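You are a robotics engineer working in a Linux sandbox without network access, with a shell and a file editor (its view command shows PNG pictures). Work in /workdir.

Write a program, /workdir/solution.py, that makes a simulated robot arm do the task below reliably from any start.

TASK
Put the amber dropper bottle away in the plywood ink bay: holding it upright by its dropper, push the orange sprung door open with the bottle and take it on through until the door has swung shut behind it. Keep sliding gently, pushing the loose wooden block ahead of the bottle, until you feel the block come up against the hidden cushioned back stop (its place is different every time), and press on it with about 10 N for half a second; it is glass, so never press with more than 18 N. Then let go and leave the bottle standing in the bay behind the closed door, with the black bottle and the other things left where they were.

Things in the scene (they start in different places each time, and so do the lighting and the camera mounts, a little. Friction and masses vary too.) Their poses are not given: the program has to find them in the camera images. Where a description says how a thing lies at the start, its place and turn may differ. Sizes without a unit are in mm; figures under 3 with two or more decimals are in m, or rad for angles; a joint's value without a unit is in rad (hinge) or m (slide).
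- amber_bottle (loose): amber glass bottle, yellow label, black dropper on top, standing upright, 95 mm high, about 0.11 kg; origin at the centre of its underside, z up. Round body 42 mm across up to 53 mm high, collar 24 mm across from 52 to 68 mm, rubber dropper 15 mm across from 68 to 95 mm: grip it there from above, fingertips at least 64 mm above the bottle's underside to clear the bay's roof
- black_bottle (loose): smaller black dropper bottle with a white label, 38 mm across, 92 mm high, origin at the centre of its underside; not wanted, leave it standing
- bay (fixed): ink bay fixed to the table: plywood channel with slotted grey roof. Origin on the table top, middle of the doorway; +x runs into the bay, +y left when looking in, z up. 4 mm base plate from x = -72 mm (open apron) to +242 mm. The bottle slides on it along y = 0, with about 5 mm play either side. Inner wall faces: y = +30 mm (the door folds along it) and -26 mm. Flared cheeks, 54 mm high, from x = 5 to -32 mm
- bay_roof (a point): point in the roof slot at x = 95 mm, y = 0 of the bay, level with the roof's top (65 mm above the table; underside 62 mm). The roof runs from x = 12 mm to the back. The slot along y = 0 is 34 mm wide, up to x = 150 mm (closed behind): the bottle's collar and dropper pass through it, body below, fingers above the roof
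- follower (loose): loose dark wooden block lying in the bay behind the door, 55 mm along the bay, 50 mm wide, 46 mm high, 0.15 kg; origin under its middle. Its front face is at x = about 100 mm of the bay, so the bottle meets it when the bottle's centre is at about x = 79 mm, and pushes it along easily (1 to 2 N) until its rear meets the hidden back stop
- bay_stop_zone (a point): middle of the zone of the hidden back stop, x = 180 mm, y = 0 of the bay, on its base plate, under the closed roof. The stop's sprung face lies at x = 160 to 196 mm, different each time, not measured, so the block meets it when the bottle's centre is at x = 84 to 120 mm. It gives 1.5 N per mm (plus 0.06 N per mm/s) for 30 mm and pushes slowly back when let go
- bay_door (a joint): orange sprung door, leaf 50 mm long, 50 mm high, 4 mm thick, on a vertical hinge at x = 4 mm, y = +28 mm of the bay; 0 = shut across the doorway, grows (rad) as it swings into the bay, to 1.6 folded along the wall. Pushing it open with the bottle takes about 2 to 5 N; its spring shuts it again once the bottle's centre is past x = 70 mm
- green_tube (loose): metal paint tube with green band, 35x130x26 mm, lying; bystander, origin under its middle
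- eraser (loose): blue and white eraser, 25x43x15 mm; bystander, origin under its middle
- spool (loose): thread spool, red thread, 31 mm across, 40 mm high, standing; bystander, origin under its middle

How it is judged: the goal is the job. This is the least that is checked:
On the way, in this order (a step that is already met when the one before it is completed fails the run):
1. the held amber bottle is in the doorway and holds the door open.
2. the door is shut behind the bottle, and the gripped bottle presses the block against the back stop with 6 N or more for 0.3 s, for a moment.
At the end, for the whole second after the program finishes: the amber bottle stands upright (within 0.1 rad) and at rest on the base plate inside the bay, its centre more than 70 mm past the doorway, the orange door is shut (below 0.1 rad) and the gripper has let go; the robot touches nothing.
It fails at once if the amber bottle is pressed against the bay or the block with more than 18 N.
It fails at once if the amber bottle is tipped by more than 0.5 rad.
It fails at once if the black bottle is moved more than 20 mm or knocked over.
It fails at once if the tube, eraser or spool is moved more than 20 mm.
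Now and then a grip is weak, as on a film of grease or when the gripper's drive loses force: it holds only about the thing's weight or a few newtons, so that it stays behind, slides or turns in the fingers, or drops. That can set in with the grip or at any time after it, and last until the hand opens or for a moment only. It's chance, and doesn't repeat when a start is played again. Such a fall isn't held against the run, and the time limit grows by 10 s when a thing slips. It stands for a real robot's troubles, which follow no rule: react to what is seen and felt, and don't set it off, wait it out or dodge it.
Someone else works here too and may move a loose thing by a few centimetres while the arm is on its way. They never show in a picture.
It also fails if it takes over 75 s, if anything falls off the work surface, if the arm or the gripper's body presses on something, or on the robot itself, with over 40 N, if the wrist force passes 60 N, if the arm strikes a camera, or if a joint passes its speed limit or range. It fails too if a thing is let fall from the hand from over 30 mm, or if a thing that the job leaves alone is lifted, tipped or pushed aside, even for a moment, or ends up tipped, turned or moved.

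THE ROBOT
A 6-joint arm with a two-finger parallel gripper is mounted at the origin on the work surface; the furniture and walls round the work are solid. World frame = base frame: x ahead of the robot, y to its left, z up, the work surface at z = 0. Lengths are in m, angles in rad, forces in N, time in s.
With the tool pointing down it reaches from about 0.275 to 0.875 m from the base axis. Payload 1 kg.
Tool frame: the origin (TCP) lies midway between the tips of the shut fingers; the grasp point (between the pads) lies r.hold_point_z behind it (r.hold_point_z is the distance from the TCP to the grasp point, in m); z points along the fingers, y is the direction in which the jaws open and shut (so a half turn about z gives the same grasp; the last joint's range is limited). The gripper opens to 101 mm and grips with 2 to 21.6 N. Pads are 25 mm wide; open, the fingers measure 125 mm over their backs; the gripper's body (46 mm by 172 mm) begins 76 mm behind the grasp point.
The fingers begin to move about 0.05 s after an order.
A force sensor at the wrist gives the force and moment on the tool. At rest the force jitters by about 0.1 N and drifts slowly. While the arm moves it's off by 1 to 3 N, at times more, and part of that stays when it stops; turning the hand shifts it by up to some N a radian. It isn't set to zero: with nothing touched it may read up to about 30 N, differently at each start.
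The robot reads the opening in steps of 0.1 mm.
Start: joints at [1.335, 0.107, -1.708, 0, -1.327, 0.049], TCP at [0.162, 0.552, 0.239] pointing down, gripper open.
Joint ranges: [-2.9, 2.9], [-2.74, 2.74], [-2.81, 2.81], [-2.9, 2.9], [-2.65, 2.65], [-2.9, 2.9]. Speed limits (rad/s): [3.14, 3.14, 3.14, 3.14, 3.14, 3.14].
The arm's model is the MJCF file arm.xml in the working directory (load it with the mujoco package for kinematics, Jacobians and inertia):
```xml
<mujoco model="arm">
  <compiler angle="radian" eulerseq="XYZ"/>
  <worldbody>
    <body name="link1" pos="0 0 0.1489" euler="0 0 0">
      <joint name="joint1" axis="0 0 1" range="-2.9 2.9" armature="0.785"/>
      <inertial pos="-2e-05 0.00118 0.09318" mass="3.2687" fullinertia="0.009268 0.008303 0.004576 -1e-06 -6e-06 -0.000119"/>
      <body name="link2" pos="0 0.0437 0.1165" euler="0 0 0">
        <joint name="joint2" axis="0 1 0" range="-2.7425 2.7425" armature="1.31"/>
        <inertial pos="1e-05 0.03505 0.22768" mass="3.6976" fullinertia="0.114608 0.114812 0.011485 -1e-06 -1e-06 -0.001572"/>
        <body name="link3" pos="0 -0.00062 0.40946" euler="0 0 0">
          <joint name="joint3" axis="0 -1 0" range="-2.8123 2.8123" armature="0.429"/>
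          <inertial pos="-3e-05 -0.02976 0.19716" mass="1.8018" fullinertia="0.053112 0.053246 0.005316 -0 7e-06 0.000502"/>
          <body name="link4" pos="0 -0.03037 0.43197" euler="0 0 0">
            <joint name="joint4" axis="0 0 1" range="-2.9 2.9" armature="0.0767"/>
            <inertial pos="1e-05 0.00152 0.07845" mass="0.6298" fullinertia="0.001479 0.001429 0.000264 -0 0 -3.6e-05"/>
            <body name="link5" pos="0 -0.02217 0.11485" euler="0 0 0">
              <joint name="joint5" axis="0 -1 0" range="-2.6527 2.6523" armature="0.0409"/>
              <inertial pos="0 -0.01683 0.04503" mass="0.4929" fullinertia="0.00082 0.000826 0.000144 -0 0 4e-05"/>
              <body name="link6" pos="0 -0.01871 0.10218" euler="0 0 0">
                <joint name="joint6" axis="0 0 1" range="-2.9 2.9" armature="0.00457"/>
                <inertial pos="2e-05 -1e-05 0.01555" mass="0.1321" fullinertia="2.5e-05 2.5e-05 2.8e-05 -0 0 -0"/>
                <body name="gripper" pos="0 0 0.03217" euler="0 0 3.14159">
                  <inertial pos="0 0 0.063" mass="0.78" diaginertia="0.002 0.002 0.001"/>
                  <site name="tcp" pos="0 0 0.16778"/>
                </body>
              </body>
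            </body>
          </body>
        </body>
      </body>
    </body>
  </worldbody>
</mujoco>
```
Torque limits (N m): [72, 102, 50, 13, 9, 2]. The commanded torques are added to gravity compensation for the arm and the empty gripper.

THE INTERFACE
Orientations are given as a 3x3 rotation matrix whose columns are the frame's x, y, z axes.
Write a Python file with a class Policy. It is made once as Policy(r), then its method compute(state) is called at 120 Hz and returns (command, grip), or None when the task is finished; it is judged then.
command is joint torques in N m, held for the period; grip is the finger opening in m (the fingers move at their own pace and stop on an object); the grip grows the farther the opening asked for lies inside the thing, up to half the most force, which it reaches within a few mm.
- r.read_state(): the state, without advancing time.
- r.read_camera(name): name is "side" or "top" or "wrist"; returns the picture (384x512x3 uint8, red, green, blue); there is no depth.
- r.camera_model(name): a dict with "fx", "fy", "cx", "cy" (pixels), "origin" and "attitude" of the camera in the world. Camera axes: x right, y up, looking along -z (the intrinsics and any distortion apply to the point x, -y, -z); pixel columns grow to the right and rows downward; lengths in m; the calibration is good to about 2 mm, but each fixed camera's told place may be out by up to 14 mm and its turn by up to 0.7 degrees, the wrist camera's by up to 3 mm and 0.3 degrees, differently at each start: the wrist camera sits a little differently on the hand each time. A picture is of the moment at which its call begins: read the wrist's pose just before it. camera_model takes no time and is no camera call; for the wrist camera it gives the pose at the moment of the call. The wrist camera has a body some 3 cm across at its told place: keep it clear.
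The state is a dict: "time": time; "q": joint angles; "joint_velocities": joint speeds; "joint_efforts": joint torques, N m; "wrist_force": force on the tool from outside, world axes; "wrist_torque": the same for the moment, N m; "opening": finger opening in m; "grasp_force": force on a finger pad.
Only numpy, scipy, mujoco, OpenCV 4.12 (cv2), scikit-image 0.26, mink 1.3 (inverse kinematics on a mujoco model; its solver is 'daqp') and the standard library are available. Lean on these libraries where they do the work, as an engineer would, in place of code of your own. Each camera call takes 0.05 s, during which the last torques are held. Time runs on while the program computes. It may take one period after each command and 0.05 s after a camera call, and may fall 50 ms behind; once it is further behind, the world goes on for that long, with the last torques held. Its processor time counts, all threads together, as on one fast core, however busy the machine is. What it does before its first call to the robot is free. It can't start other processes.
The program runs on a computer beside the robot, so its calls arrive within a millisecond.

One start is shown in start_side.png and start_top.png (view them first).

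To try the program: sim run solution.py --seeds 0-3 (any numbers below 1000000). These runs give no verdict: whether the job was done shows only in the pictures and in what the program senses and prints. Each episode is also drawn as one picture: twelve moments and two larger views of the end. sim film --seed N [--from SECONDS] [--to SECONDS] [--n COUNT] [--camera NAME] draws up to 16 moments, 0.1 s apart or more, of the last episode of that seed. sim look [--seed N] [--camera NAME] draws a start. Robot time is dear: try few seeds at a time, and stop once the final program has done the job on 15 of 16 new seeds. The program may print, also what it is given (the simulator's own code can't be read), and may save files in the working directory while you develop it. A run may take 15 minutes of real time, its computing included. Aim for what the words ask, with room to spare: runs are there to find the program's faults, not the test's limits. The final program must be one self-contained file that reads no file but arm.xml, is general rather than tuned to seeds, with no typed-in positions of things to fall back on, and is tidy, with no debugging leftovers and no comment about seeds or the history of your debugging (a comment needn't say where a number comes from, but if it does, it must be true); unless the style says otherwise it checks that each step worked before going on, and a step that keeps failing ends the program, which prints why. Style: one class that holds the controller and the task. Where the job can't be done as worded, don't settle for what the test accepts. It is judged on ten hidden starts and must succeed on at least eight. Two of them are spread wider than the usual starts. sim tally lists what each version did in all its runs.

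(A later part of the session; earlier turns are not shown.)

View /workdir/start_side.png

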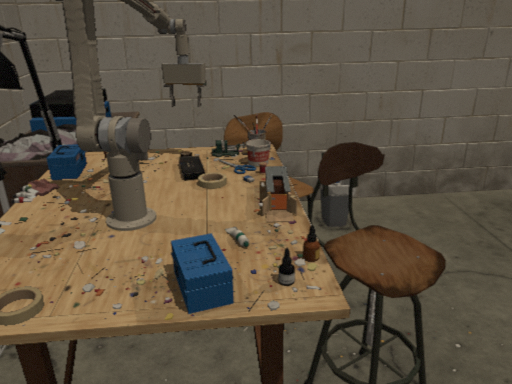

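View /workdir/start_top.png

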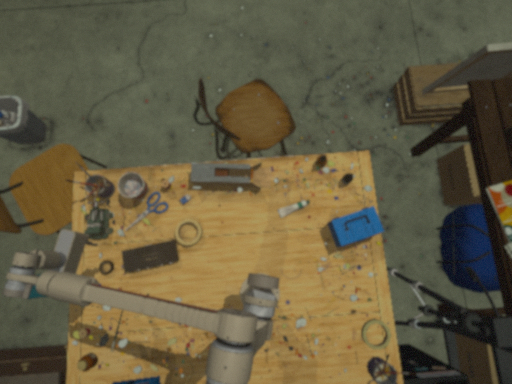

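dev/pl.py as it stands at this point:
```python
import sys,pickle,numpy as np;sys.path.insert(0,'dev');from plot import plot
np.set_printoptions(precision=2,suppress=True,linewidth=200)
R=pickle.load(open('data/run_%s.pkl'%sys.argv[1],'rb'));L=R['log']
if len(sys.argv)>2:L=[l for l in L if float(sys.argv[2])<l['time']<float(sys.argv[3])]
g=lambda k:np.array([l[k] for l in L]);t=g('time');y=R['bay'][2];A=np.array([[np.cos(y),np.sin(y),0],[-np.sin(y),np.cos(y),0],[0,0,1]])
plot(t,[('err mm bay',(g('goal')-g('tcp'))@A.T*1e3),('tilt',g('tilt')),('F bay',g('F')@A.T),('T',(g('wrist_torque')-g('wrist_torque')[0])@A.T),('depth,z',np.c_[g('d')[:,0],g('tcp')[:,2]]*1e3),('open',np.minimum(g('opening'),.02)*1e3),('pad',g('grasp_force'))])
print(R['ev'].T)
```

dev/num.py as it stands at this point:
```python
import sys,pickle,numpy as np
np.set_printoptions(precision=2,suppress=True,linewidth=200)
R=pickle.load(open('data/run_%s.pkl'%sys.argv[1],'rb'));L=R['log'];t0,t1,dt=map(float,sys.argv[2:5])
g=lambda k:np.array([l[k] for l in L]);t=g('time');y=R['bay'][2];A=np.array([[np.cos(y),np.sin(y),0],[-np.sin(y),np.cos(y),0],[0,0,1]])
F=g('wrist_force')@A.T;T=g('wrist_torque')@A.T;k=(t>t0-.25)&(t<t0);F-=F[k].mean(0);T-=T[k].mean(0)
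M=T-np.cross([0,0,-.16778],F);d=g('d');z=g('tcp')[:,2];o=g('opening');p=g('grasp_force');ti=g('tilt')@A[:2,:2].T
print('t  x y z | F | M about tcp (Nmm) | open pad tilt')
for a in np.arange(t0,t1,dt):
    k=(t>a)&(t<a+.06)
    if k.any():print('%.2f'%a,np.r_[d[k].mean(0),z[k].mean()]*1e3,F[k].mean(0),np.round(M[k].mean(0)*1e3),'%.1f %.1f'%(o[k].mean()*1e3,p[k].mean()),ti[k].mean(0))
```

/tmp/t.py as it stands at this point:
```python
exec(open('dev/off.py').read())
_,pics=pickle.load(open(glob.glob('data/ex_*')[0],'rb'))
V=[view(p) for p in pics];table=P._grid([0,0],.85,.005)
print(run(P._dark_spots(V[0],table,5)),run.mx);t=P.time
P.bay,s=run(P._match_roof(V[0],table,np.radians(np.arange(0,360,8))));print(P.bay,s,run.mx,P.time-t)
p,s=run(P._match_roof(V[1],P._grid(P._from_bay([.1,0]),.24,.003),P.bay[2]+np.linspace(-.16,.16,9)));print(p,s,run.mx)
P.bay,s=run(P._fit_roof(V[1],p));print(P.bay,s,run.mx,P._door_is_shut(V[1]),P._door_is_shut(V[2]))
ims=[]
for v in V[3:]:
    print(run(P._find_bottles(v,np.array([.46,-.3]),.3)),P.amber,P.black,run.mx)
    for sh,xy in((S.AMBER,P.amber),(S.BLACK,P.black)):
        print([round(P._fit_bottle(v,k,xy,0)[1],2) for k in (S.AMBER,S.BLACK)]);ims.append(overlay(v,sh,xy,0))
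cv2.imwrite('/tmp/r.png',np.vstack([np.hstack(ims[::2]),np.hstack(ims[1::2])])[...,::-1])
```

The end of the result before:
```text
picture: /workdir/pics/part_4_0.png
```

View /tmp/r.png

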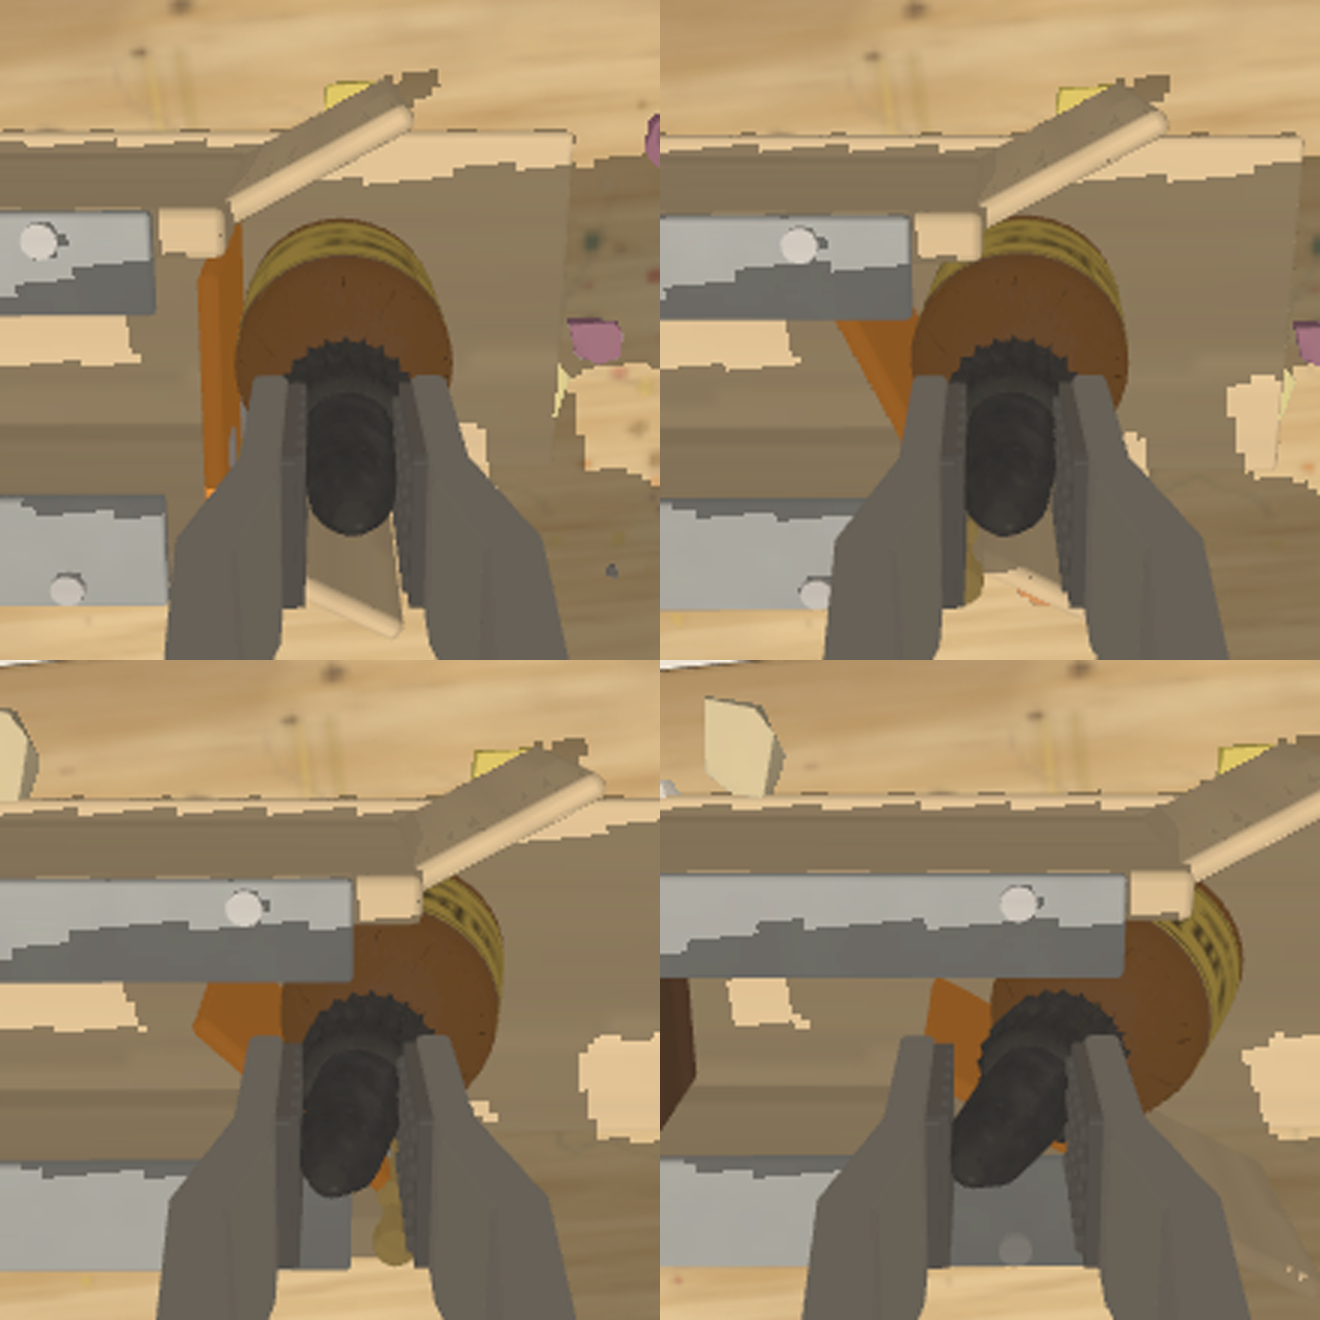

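```bash
cd /workdir; cat > dev/exp1.txt <<'E'

_B2=Policy
class Policy(_B2):
    def _bring_through_door(s):
        s.jaws=0.0
        yield from s._move(s._from_bay([.06,.075]),.2,.35)
        yield from s._move(s._from_bay([.06,.075]),.059,.2)
        yield from s._settle();yield from s._tare();T0=np.array(s.state['wrist_torque'])
        while np.linalg.norm(s._force())<6: s.goal=s.goal-np.r_[s._bay_axes()[1],0]*.02*s.dt;yield
        yield from s._wait(.6);print('cal',s._force(),s.state['wrist_torque']-T0,s.tcp)
        yield from s._move(s._from_bay([.06,.075]),.059,.2)
        yield from s._move(s.goal[:2],.15,.2)
        s.jaws=JAWS_READY
        a1=s.amber.copy();s.hand_yaw=s.bay[2]-np.pi
        yield from s._move(s.amber,.15,.35);yield from s._settle()
        yield from s._find_bottles((yield from s._look()),s.amber,.16);print('shift',s.amber-a1);s.bay[:2]+=s.amber-a1
        yield from super()._bring_through_door()
E
cat solution.py dev/wrap.txt dev/exp1.txt > dev/logged.py; sim run dev/logged.py --seeds 0;  python dev/pl.py 3451 27 60
```

View /tmp/p.png

```text
seed 0: ran (42.3 s, 0.17 s of it while the program computed)
  peaks (forces smoothed over 0.04 s; joint_speed as a share of its limit): {'wrist_N': 12.56, 'joint_speed': 0.27}
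  printed:
    cal [-8.37740725  0.98836798  7.75602021] [ 0.21044036  1.52418965 -0.00764954] [0.41375239 0.0789764  0.05891849]
    shift [0.0009 0.0009]
    36.6 s: the way is blocked
    Stopped: the way is blocked, after 1 attempts.
    log 3451 bay [0.458 0.016 1.476] in_hand [-0.7  0.1] held 0.014036 10.792549992875822
seed 0 drawn, picture: /workdir/pics/film_10_0.png
1 run
[[23.48 24.11 25.21 25.78 26.05 26.32 26.58 26.85 27.12 27.38 27.65 27.92 28.18 28.45 28.72 28.98 29.25 29.52 29.78 30.05 30.32 30.58 30.85 31.9 ]
 [-0.3  -0.2  -0.3   0.    0.    0.    0.    0.    0.    0.   -0.2   0.    0.2   0.2   0.2  -0.2   0.2   0.    0.2   0.2   0.    0.2   0.    0.5 ]
 [ 0.    0.    0.4   0.    0.   -0.2   0.    0.    0.    0.2   0.    0.    0.    0.    0.    0.    0.    0.2   0.    0.2   0.    0.2   0.2   0.  ]
 [ 0.69  0.66  0.68  0.69  0.65  0.65  0.67  0.59  0.61  0.62  0.63  0.66  0.63  0.64  0.63  0.63  0.67  0.66  0.64  0.7   0.63  0.69  0.69  0.69]]
```

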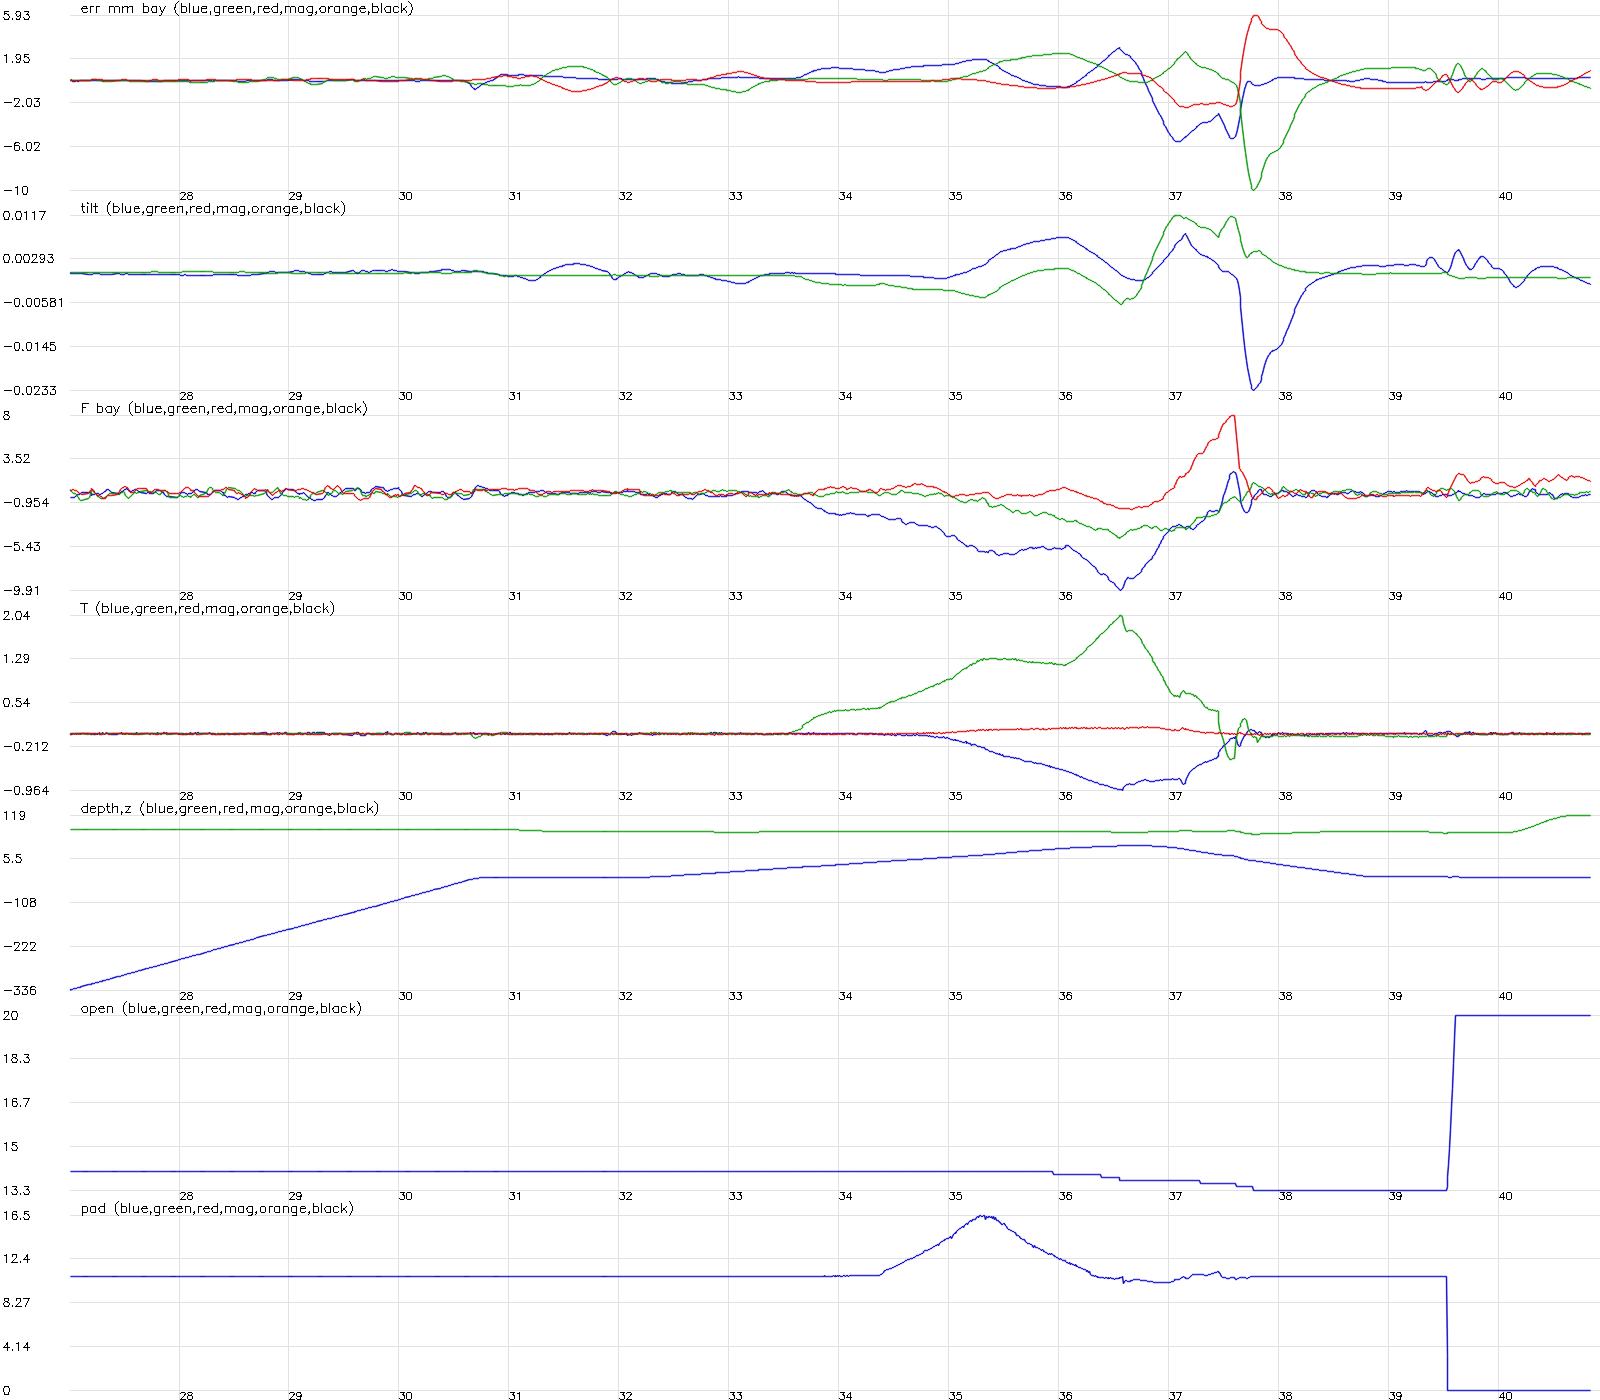

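```bash
cd /workdir; sed -i 's/-.16778/-.2/' dev/num.py; cat > dev/exp2.txt <<'E'

_B2=Policy
class Policy(_B2):
    def _grip(s):
        global GRIP_HEIGHT
        yield from s._move(s.goal[:2],.072,.03)
        s.jaws=.016
        yield from s._wait(.3);yield from s._tare()
        while s._force()[2]<4 and s.goal[2]>.055: s.goal=s.goal-[0,0,.006*s.dt];yield
        print('seat',s.tcp,s.goal,s._force(),s.state['opening'],s.state['grasp_force'])
        yield from super()._grip()
        print('seat',s.tcp,s.goal,s._force())
        GRIP_HEIGHT=s.tcp[2]
E
cat solution.py dev/wrap.txt dev/exp2.txt > dev/logged.py; sim run dev/logged.py --seeds 0;  python dev/pl.py 3451 13 60 >/dev/null; python dev/num.py 3451 24.6 38 .25
```

View /tmp/p.png

```text
seed 0: ran (21.17 s, 0.06 s of it while the program computed)
  peaks (forces smoothed over 0.04 s; joint_speed as a share of its limit): {'wrist_N': 6.94, 'joint_speed': 0.27}
  printed:
    seat [ 0.46737689 -0.40542317  0.0672287 ] [ 0.46649656 -0.40515974  0.0647808 ] [-0.17518854  1.27246893  4.07119924] 0.015972 2.008422995518231
    seat [ 0.46759139 -0.40556412  0.06724936] [ 0.46649656 -0.40515974  0.0647808 ] [-0.3654742   1.45369186  6.35990682]
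    18.1 s: the bottle has slipped in the fingers
    Stopped: the bottle has slipped in the fingers, after 1 attempts.
    log 3451 bay [0.458 0.015 1.476] in_hand [-1.1 -0.3] held 0.014278 12.787219594641783
seed 0 drawn, picture: /workdir/pics/film_11_0.png
1 run
t  x y z | F | M about tcp (Nmm) | open pad tilt
/workdir/dev/num.py:5: RuntimeWarning: Mean of empty slice.
  F=g('wrist_force')@A.T;T=g('wrist_torque')@A.T;k=(t>t0-.25)&(t<t0);F-=F[k].mean(0);T-=T[k].mean(0)
numpy/_core/_methods.py:136: RuntimeWarning: invalid value encountered in divide
  ret = um.true_divide(
```

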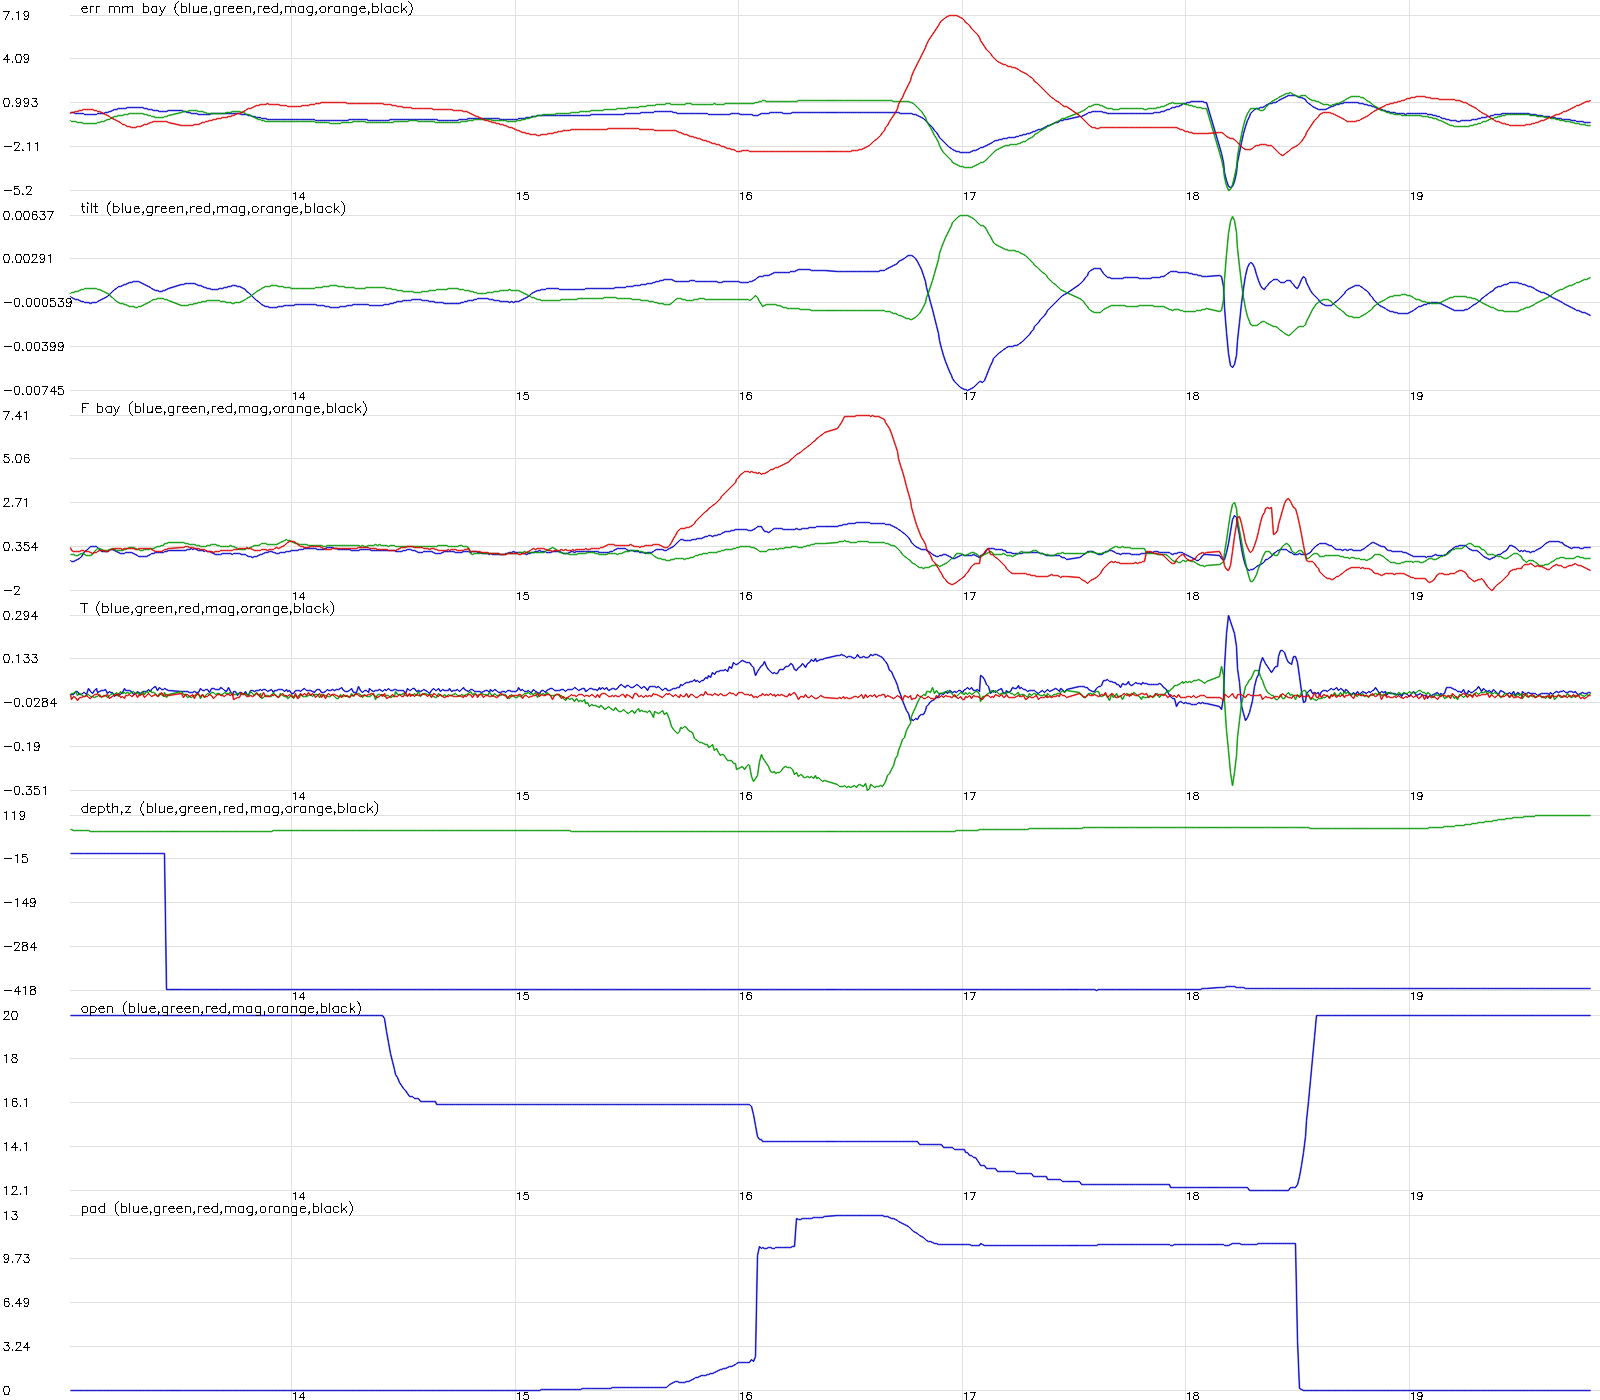

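```bash
cd /workdir; python dev/pl.py 3451; cp data/run_3451.pkl data/slip_a.pkl; cat > /tmp/t.py <<'E'
exec(open('dev/off.py').read())
R=pickle.load(open('data/slip_a.pkl','rb'));ims=[]
for p in R['pics'][-4:]:
    v=view(p);print(p[5],p[3])
    for dz in (0,-.004,-.008,-.012,-.016):
        xy,s=P._fit_bottle(v,S.AMBER,p[3][:2],p[3][2]-.0672+dz,span=.008,held=True);print(dz,(xy-p[3][:2])*1e3,s)
        if dz==0: ims.append(overlay(v,S.AMBER,xy,p[3][2]-.0672,4,60))
cv2.imwrite('/tmp/r.png',np.hstack(ims)[...,::-1])
E
python /tmp/t.py;  sim run dev/logged.py --seeds 0;  python dev/pl.py 3451 13 60 >/dev/null; python dev/num.py 3451 24.6 38 .25
```

View /tmp/r.png

View /tmp/p.png

```text
[[13.51 16.44 17.52 18.09]
 [-0.2  -0.9   1.5   3.8 ]
 [ 0.   -0.7   0.2  -1.1 ]
 [ 0.62  0.6   0.56  0.55]]
13.45 [ 0.4665 -0.4056  0.0694]
0 [0.5 0.4] 0.6304523125240077
-0.004 [-0.5  0.5] 0.5817545182959298
-0.008 [-1.5  0.7] 0.5291462566345414
-0.012 [-3.4 -0.5] 0.44988435130928345
-0.016 [-4.3 -0.9] 0.4032002748204731
16.3833 [ 0.4676 -0.4056  0.0672]
0 [-1.1 -0.3] 0.6013279727555164
-0.004 [-2.  0.] 0.5421403907948676
-0.008 [-3.   0.1] 0.4731568957979531
-0.012 [-4.  -0.7] 0.4485184901403788
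-0.016 [-4.4  0.1] 0.38924175305071185
17.4667 [ 0.4664 -0.405   0.0786]
0 [ 0.7 -0.4] 0.5507884254814223
-0.004 [ 0.2 -0.3] 0.56182120191989
-0.008 [-0.7 -0.2] 0.6036432809784954
-0.012 [-1.8 -0.3] 0.6039140604614447
-0.016 [-2.9 -0.4] 0.5604385219925665
18.0917 [ 0.4624 -0.4011  0.0804]
0 [ 2.9 -1.5] 0.5504027054563126
-0.004 [ 1.8 -1.3] 0.6197103913220984
-0.008 [ 1.1 -1.1] 0.6284726413264851
-0.012 [ 0.  -1.3] 0.6092753611292288
-0.016 [-1.1 -0.9] 0.5502815531554841
seed 0: ran (43.88 s, 0.21 s of it while the program computed)
  peaks (forces smoothed over 0.04 s; joint_speed as a share of its limit): {'wrist_N': 10.76, 'joint_speed': 0.27}
  printed:
    seat [ 0.46737689 -0.40542317  0.0672287 ] [ 0.46649656 -0.40515974  0.0647808 ] [-0.17518854  1.27246893  4.07119924] 0.015972 2.008422995518231
    seat [ 0.46757246 -0.40553066  0.06723815] [ 0.46649656 -0.40515974  0.0647808 ] [-0.33179027  1.46177114  6.37398858]
    Pressed with 10.2 N, 129 mm into the bay.
    final [109.8  -2.4] 0.73
    Done: the bottle stands in the bay behind the closed door.
    log 3451 bay [0.458 0.015 1.476] in_hand [-1.1 -0.3] held 0.014278 10.726124193651003
seed 0 drawn, picture: /workdir/pics/film_12_0.png
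1 run
t  x y z | F | M about tcp (Nmm) | open pad tilt
24.60 [-40.84   0.15  73.76] [0.32 0.05 0.1 ] [-9. 58.  1.] 14.3 10.3 [-0.  0.]
24.85 [-36.11   0.51  73.36] [ 0.37  0.23 -0.11] [-39.  65.   6.] 14.3 10.3 [-0.  0.]
25.10 [-31.43   0.87  73.09] [ 0.06  0.12 -0.24] [-20.   3.  -0.] 14.3 10.3 [-0.  0.]
25.35 [-26.41   0.22  73.6 ] [ 0.27  0.14 -0.01] [-28.  45.   1.] 14.3 10.3 [-0.  0.]
25.60 [-21.39   0.01  73.77] [ 0.12  0.05 -0.03] [-7. 12.  2.] 14.3 10.3 [-0.  0.]
25.85 [-17.7   -0.19  74.01] [-1.76  0.11  0.63] [-25. 147.   2.] 14.3 10.9 [-0. -0.]
26.10 [-13.8   -0.38  74.08] [-3.64 -0.5   0.59] [39. 91. 19.] 14.3 10.8 [-0.01 -0.  ]
26.35 [-8.77 -0.47 73.9 ] [-4.73 -0.59  0.15] [-15.  62.  19.] 14.3 10.9 [-0.01 -0.  ]
26.60 [-1.92 -1.77 74.11] [-3.91 -1.04 -0.01] [-88. 205.  -1.] 14.4 10.9 [-0. -0.]
26.85 [ 2.61 -2.34 74.52] [-5.76 -1.61  0.3 ] [-94. 203.  26.] 14.5 11.0 [-0.   -0.01]
27.10 [ 7.65 -2.18 74.25] [-5.9  -2.73  0.03] [  9. 218.  18.] 14.5 10.9 [-0.   -0.01]
27.35 [14.79 -1.43 73.98] [-4.69 -2.88 -0.18] [-37. 206.  -6.] 14.5 10.6 [ 0. -0.]
27.60 [20.25 -0.89 73.89] [-3.92 -2.93  0.11] [-79. 208.  -3.] 14.5 10.6 [ 0. -0.]
27.85 [25.23 -0.89 73.92] [-3.77 -3.39 -0.15] [-59. 129.   7.] 14.4 10.6 [ 0. -0.]
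28.10 [30.03 -0.57 73.93] [-3.03 -3.63 -0.1 ] [-49. 180.  16.] 14.4 11.0 [ 0. -0.]
28.35 [34.2  -0.27 73.83] [-3.07 -3.73  0.14] [-55. 143.  26.] 14.4 11.0 [ 0. -0.]
28.60 [39.17  0.14 73.67] [-2.65 -3.76 -0.19] [-32. 137.  31.] 14.4 11.0 [0. 0.]
28.85 [44.3   0.51 73.56] [-2.27 -3.   -0.1 ] [-130.  109.   33.] 14.4 11.3 [0. 0.]
29.10 [49.36  0.68 73.5 ] [-2.04 -3.34  0.01] [-16.  80.  24.] 14.4 11.2 [0. 0.]
29.35 [54.17  0.66 73.55] [-1.73 -2.71 -0.04] [-103.   67.   22.] 14.4 11.1 [0. 0.]
29.60 [60.91  0.42 73.83] [ 0.96 -2.52 -0.67] [-76.  85.  11.] 14.3 10.9 [0. 0.]
29.85 [64.66  0.21 73.76] [ 0.91 -2.71 -0.24] [-31.  61.  34.] 14.3 11.0 [0. 0.]
30.10 [66.97  5.31 72.65] [-0.06  0.16  0.81] [-46.   1.   1.] 14.3 11.1 [-0.    0.02]
30.35 [72.3   3.72 72.62] [ 0.22 -0.16  0.14] [50. 53.  2.] 14.3 11.1 [-0.    0.01]
30.60 [75.53  1.25 72.91] [0.12 0.02 0.01] [-9. 15.  1.] 14.3 11.1 [-0.  0.]
30.85 [75.75  0.68 73.16] [0.2  0.1  0.21] [-20.  30.   1.] 14.3 11.1 [-0.  0.]
31.10 [75.97  0.06 73.55] [0.11 0.06 0.01] [-10.  13.   3.] 14.3 11.1 [0. 0.]
31.35 [76.74 -0.02 73.75] [ 0.04  0.15 -0.13] [-18.  13.   2.] 14.3 11.1 [ 0. -0.]
31.60 [80.46 -0.51 74.18] [0.28 0.19 0.13] [-28.  49.   4.] 14.3 11.1 [ 0. -0.]
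31.85 [83.63 -0.23 73.81] [ 0.27  0.02 -0.03] [-4. 46.  0.] 14.3 11.1 [ 0. -0.]
32.10 [86.37 -0.35 73.74] [-0.2  -0.04  0.17] [-13.  60.  -9.] 14.3 11.2 [-0. -0.]
32.35 [90.02 -0.37 73.75] [-0.15 -0.01  0.04] [-16.  70.  -2.] 14.3 11.2 [-0. -0.]
32.60 [93.65 -0.39 73.78] [-0.65 -0.13  0.  ] [  5. -12.  -8.] 14.3 11.2 [-0. -0.]
32.85 [97.18 -0.35 73.82] [-0.51  0.05  0.  ] [-23.  13.  -4.] 14.3 11.2 [-0. -0.]
33.10 [100.94  -0.13  73.8 ] [-0.04 -0.24  0.05] [ 19. 103.  -6.] 14.3 11.2 [-0. -0.]
33.35 [104.53  -0.05  73.79] [-0.26 -0.18  0.24] [ 3. 61. -8.] 14.3 11.2 [-0. -0.]
33.60 [108.02  -0.    73.75] [-0.17 -0.3  -0.07] [36. 85. -5.] 14.3 11.2 [-0.  0.]
33.85 [111.55  -0.03  73.74] [-0.55 -0.26  0.32] [29.  8. -4.] 14.3 11.2 [-0. -0.]
34.10 [115.08   0.05  73.72] [-0.44 -0.1   0.18] [-4. 34. -5.] 14.3 11.2 [0. 0.]
34.35 [118.08   0.33  73.75] [-1.19 -0.17  0.3 ] [ 20.  34. -13.] 14.3 11.3 [-0.  0.]
34.60 [119.76   0.85  73.63] [-3.13 -0.08  0.99] [-27. 107. -22.] 14.3 11.8 [-0.  0.]
34.85 [121.53   0.88  73.66] [-5.02 -0.13  1.47] [-38. 203. -29.] 14.4 12.3 [-0.01  0.  ]
35.10 [123.08   0.96  73.77] [-7.11 -0.66  1.56] [ 33. 173. -32.] 14.4 12.7 [-0.01  0.  ]
35.35 [124.88   1.03  73.66] [-8.33 -0.19  2.1 ] [-12. 223. -32.] 14.7 12.5 [-0.01  0.  ]
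35.60 [126.98   0.67  73.84] [-9.2   0.04  2.8 ] [-14. 227. -28.] 15.2 12.3 [-0.01  0.  ]
35.85 [128.33   0.26  74.12] [-9.68  0.54  3.69] [-68. 234. -23.] 15.6 12.3 [-0.  0.]
36.10 [128.91   0.04  74.21] [-9.96  0.61  4.59] [-57. 236. -19.] 15.7 12.5 [-0.  0.]
36.35 [129.07  -0.13  74.22] [-9.71  0.82  4.75] [-50. 268. -15.] 15.7 12.6 [-0.  0.]
36.60 [127.91  -0.63  74.06] [-7.56  1.18  4.58] [-60. 253.  -5.] 15.6 11.9 [ 0.01 -0.  ]
36.85 [125.66  -1.09  73.87] [-4.93  0.87  3.8 ] [-18. 139. -12.] 15.2 10.2 [ 0.01 -0.  ]
37.10 [122.95  -1.54  73.75] [-2.38  0.46  2.72] [  5.  46. -12.] 14.9 10.1 [ 0.01 -0.01]
37.35 [121.04  -1.66  73.74] [-0.76  0.06  1.88] [48. 16. -7.] 14.6 10.2 [ 0.01 -0.01]
37.60 [119.23  -1.08  73.77] [0.37 0.12 1.26] [  9. -38.  -1.] 14.4 10.4 [ 0.01 -0.  ]
37.85 [117.04  -0.68  73.82] [0.56 0.1  1.65] [-23. -22.  -3.] 14.4 10.4 [ 0. -0.]
```

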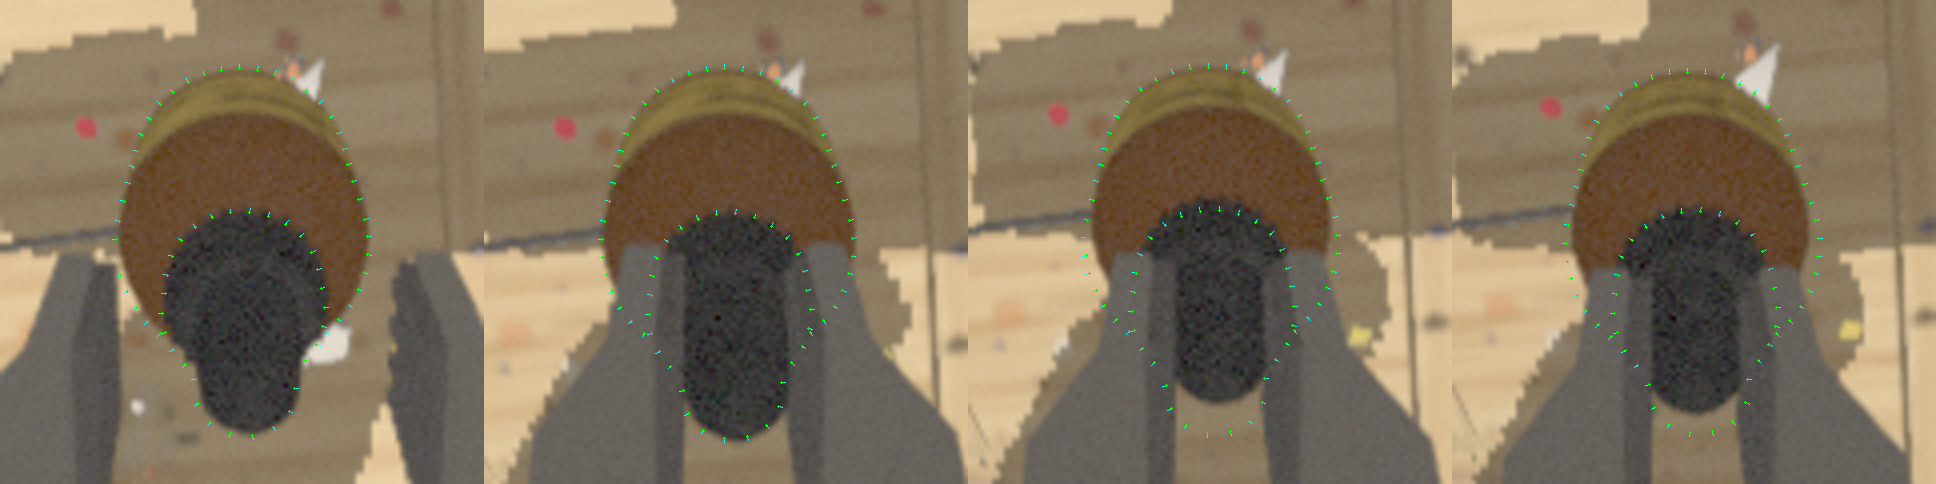

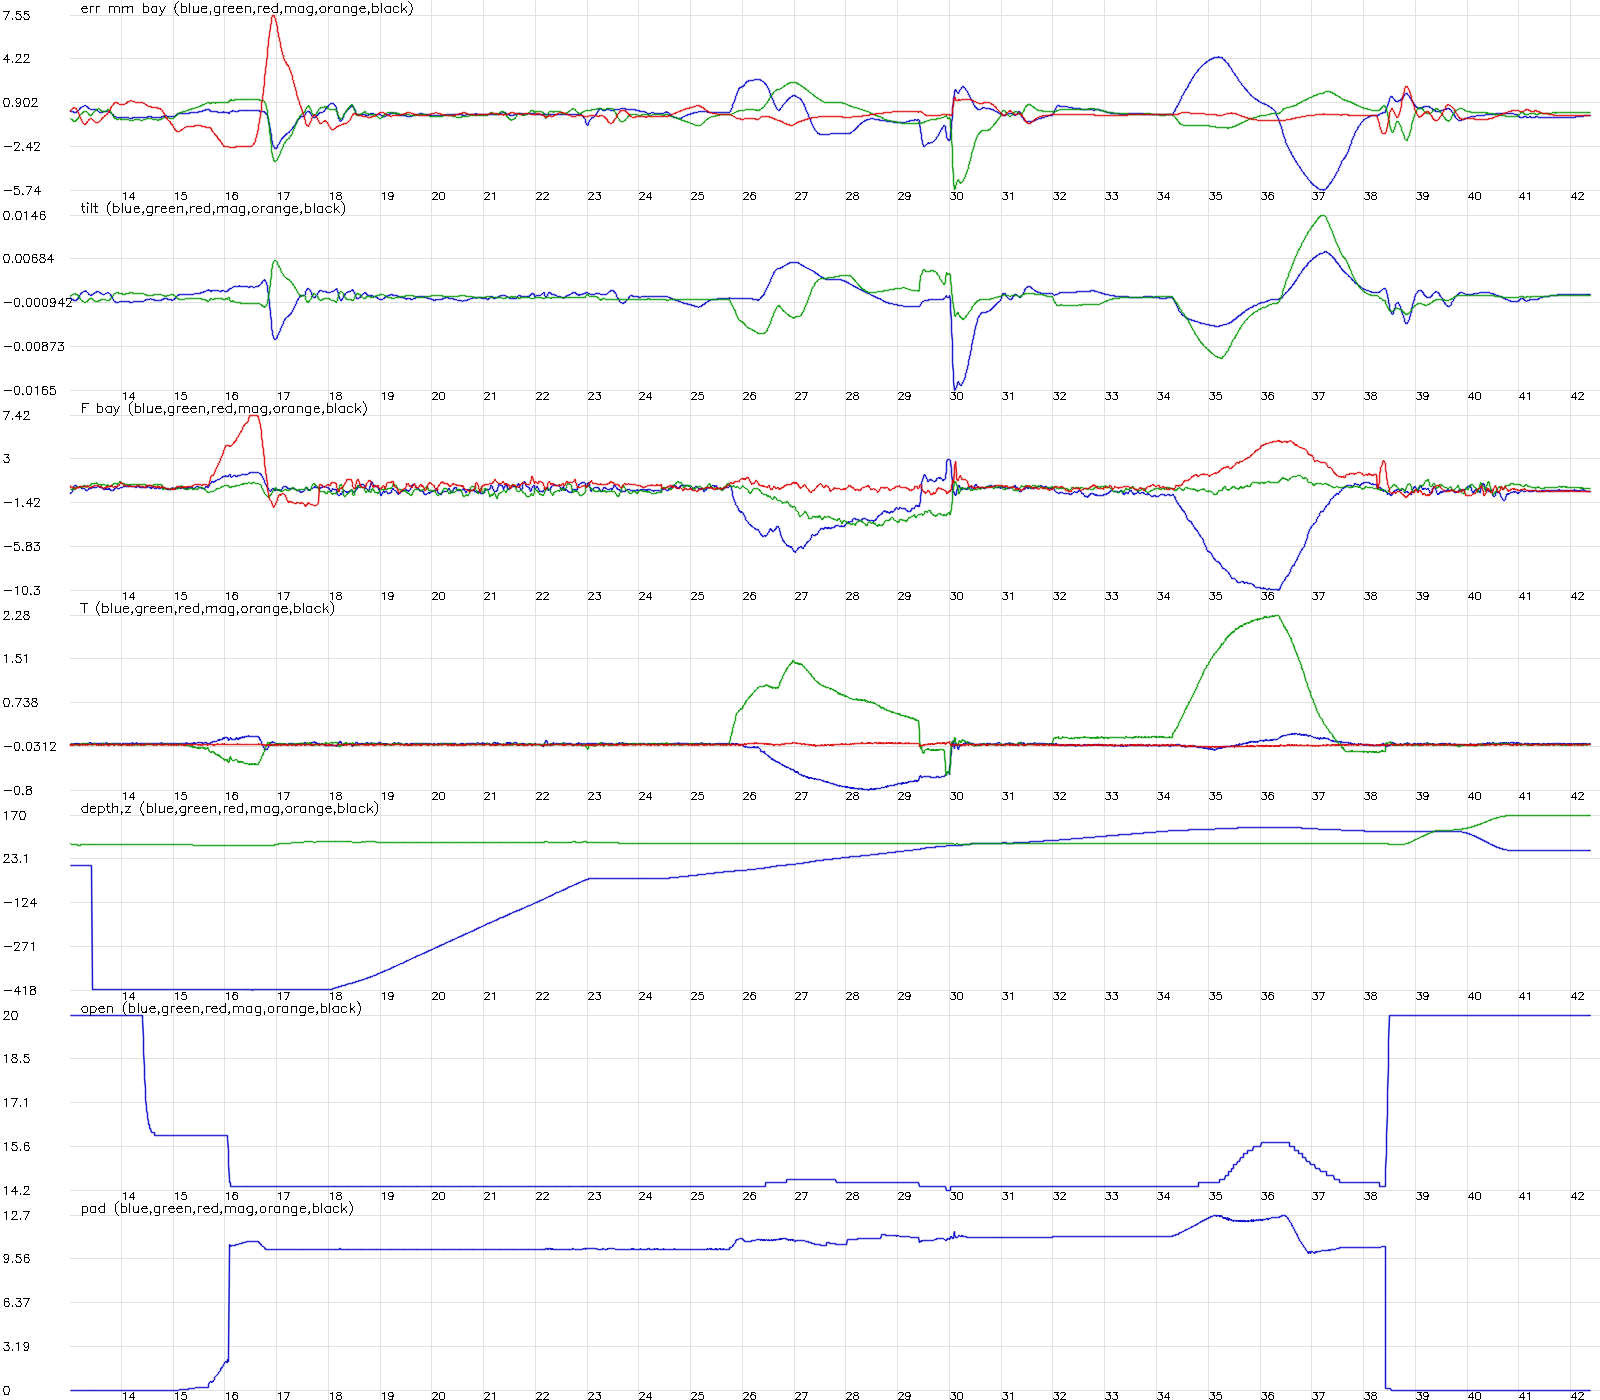

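```bash
cd /workdir; p=$(sim film --seed 0 --from 34.2 --to 38.3 --n 4 --camera wrist | awk '{print $2}'); p2=$(sim film --seed 0 --from 35.1 --to 36.3 --n 4 --camera wrist| awk '{print $2}'); python -c "
import cv2,numpy as np
L=[]
for f in ('$p','$p2'):
  a=cv2.imread(f);L+=[a[y+140:y+360,x+190:x+410] for y in (0,450) for x in (0,600)]
L=[cv2.resize((255*(l/255)**.6).astype(np.uint8),None,fx=2,fy=2,interpolation=cv2.INTER_CUBIC) for l in L];cv2.imwrite('/tmp/r.png',np.vstack([np.hstack(L[:4]),np.hstack(L[4:])]))"
```

View /tmp/r.png

View /workdir/pics/film_12_0.png

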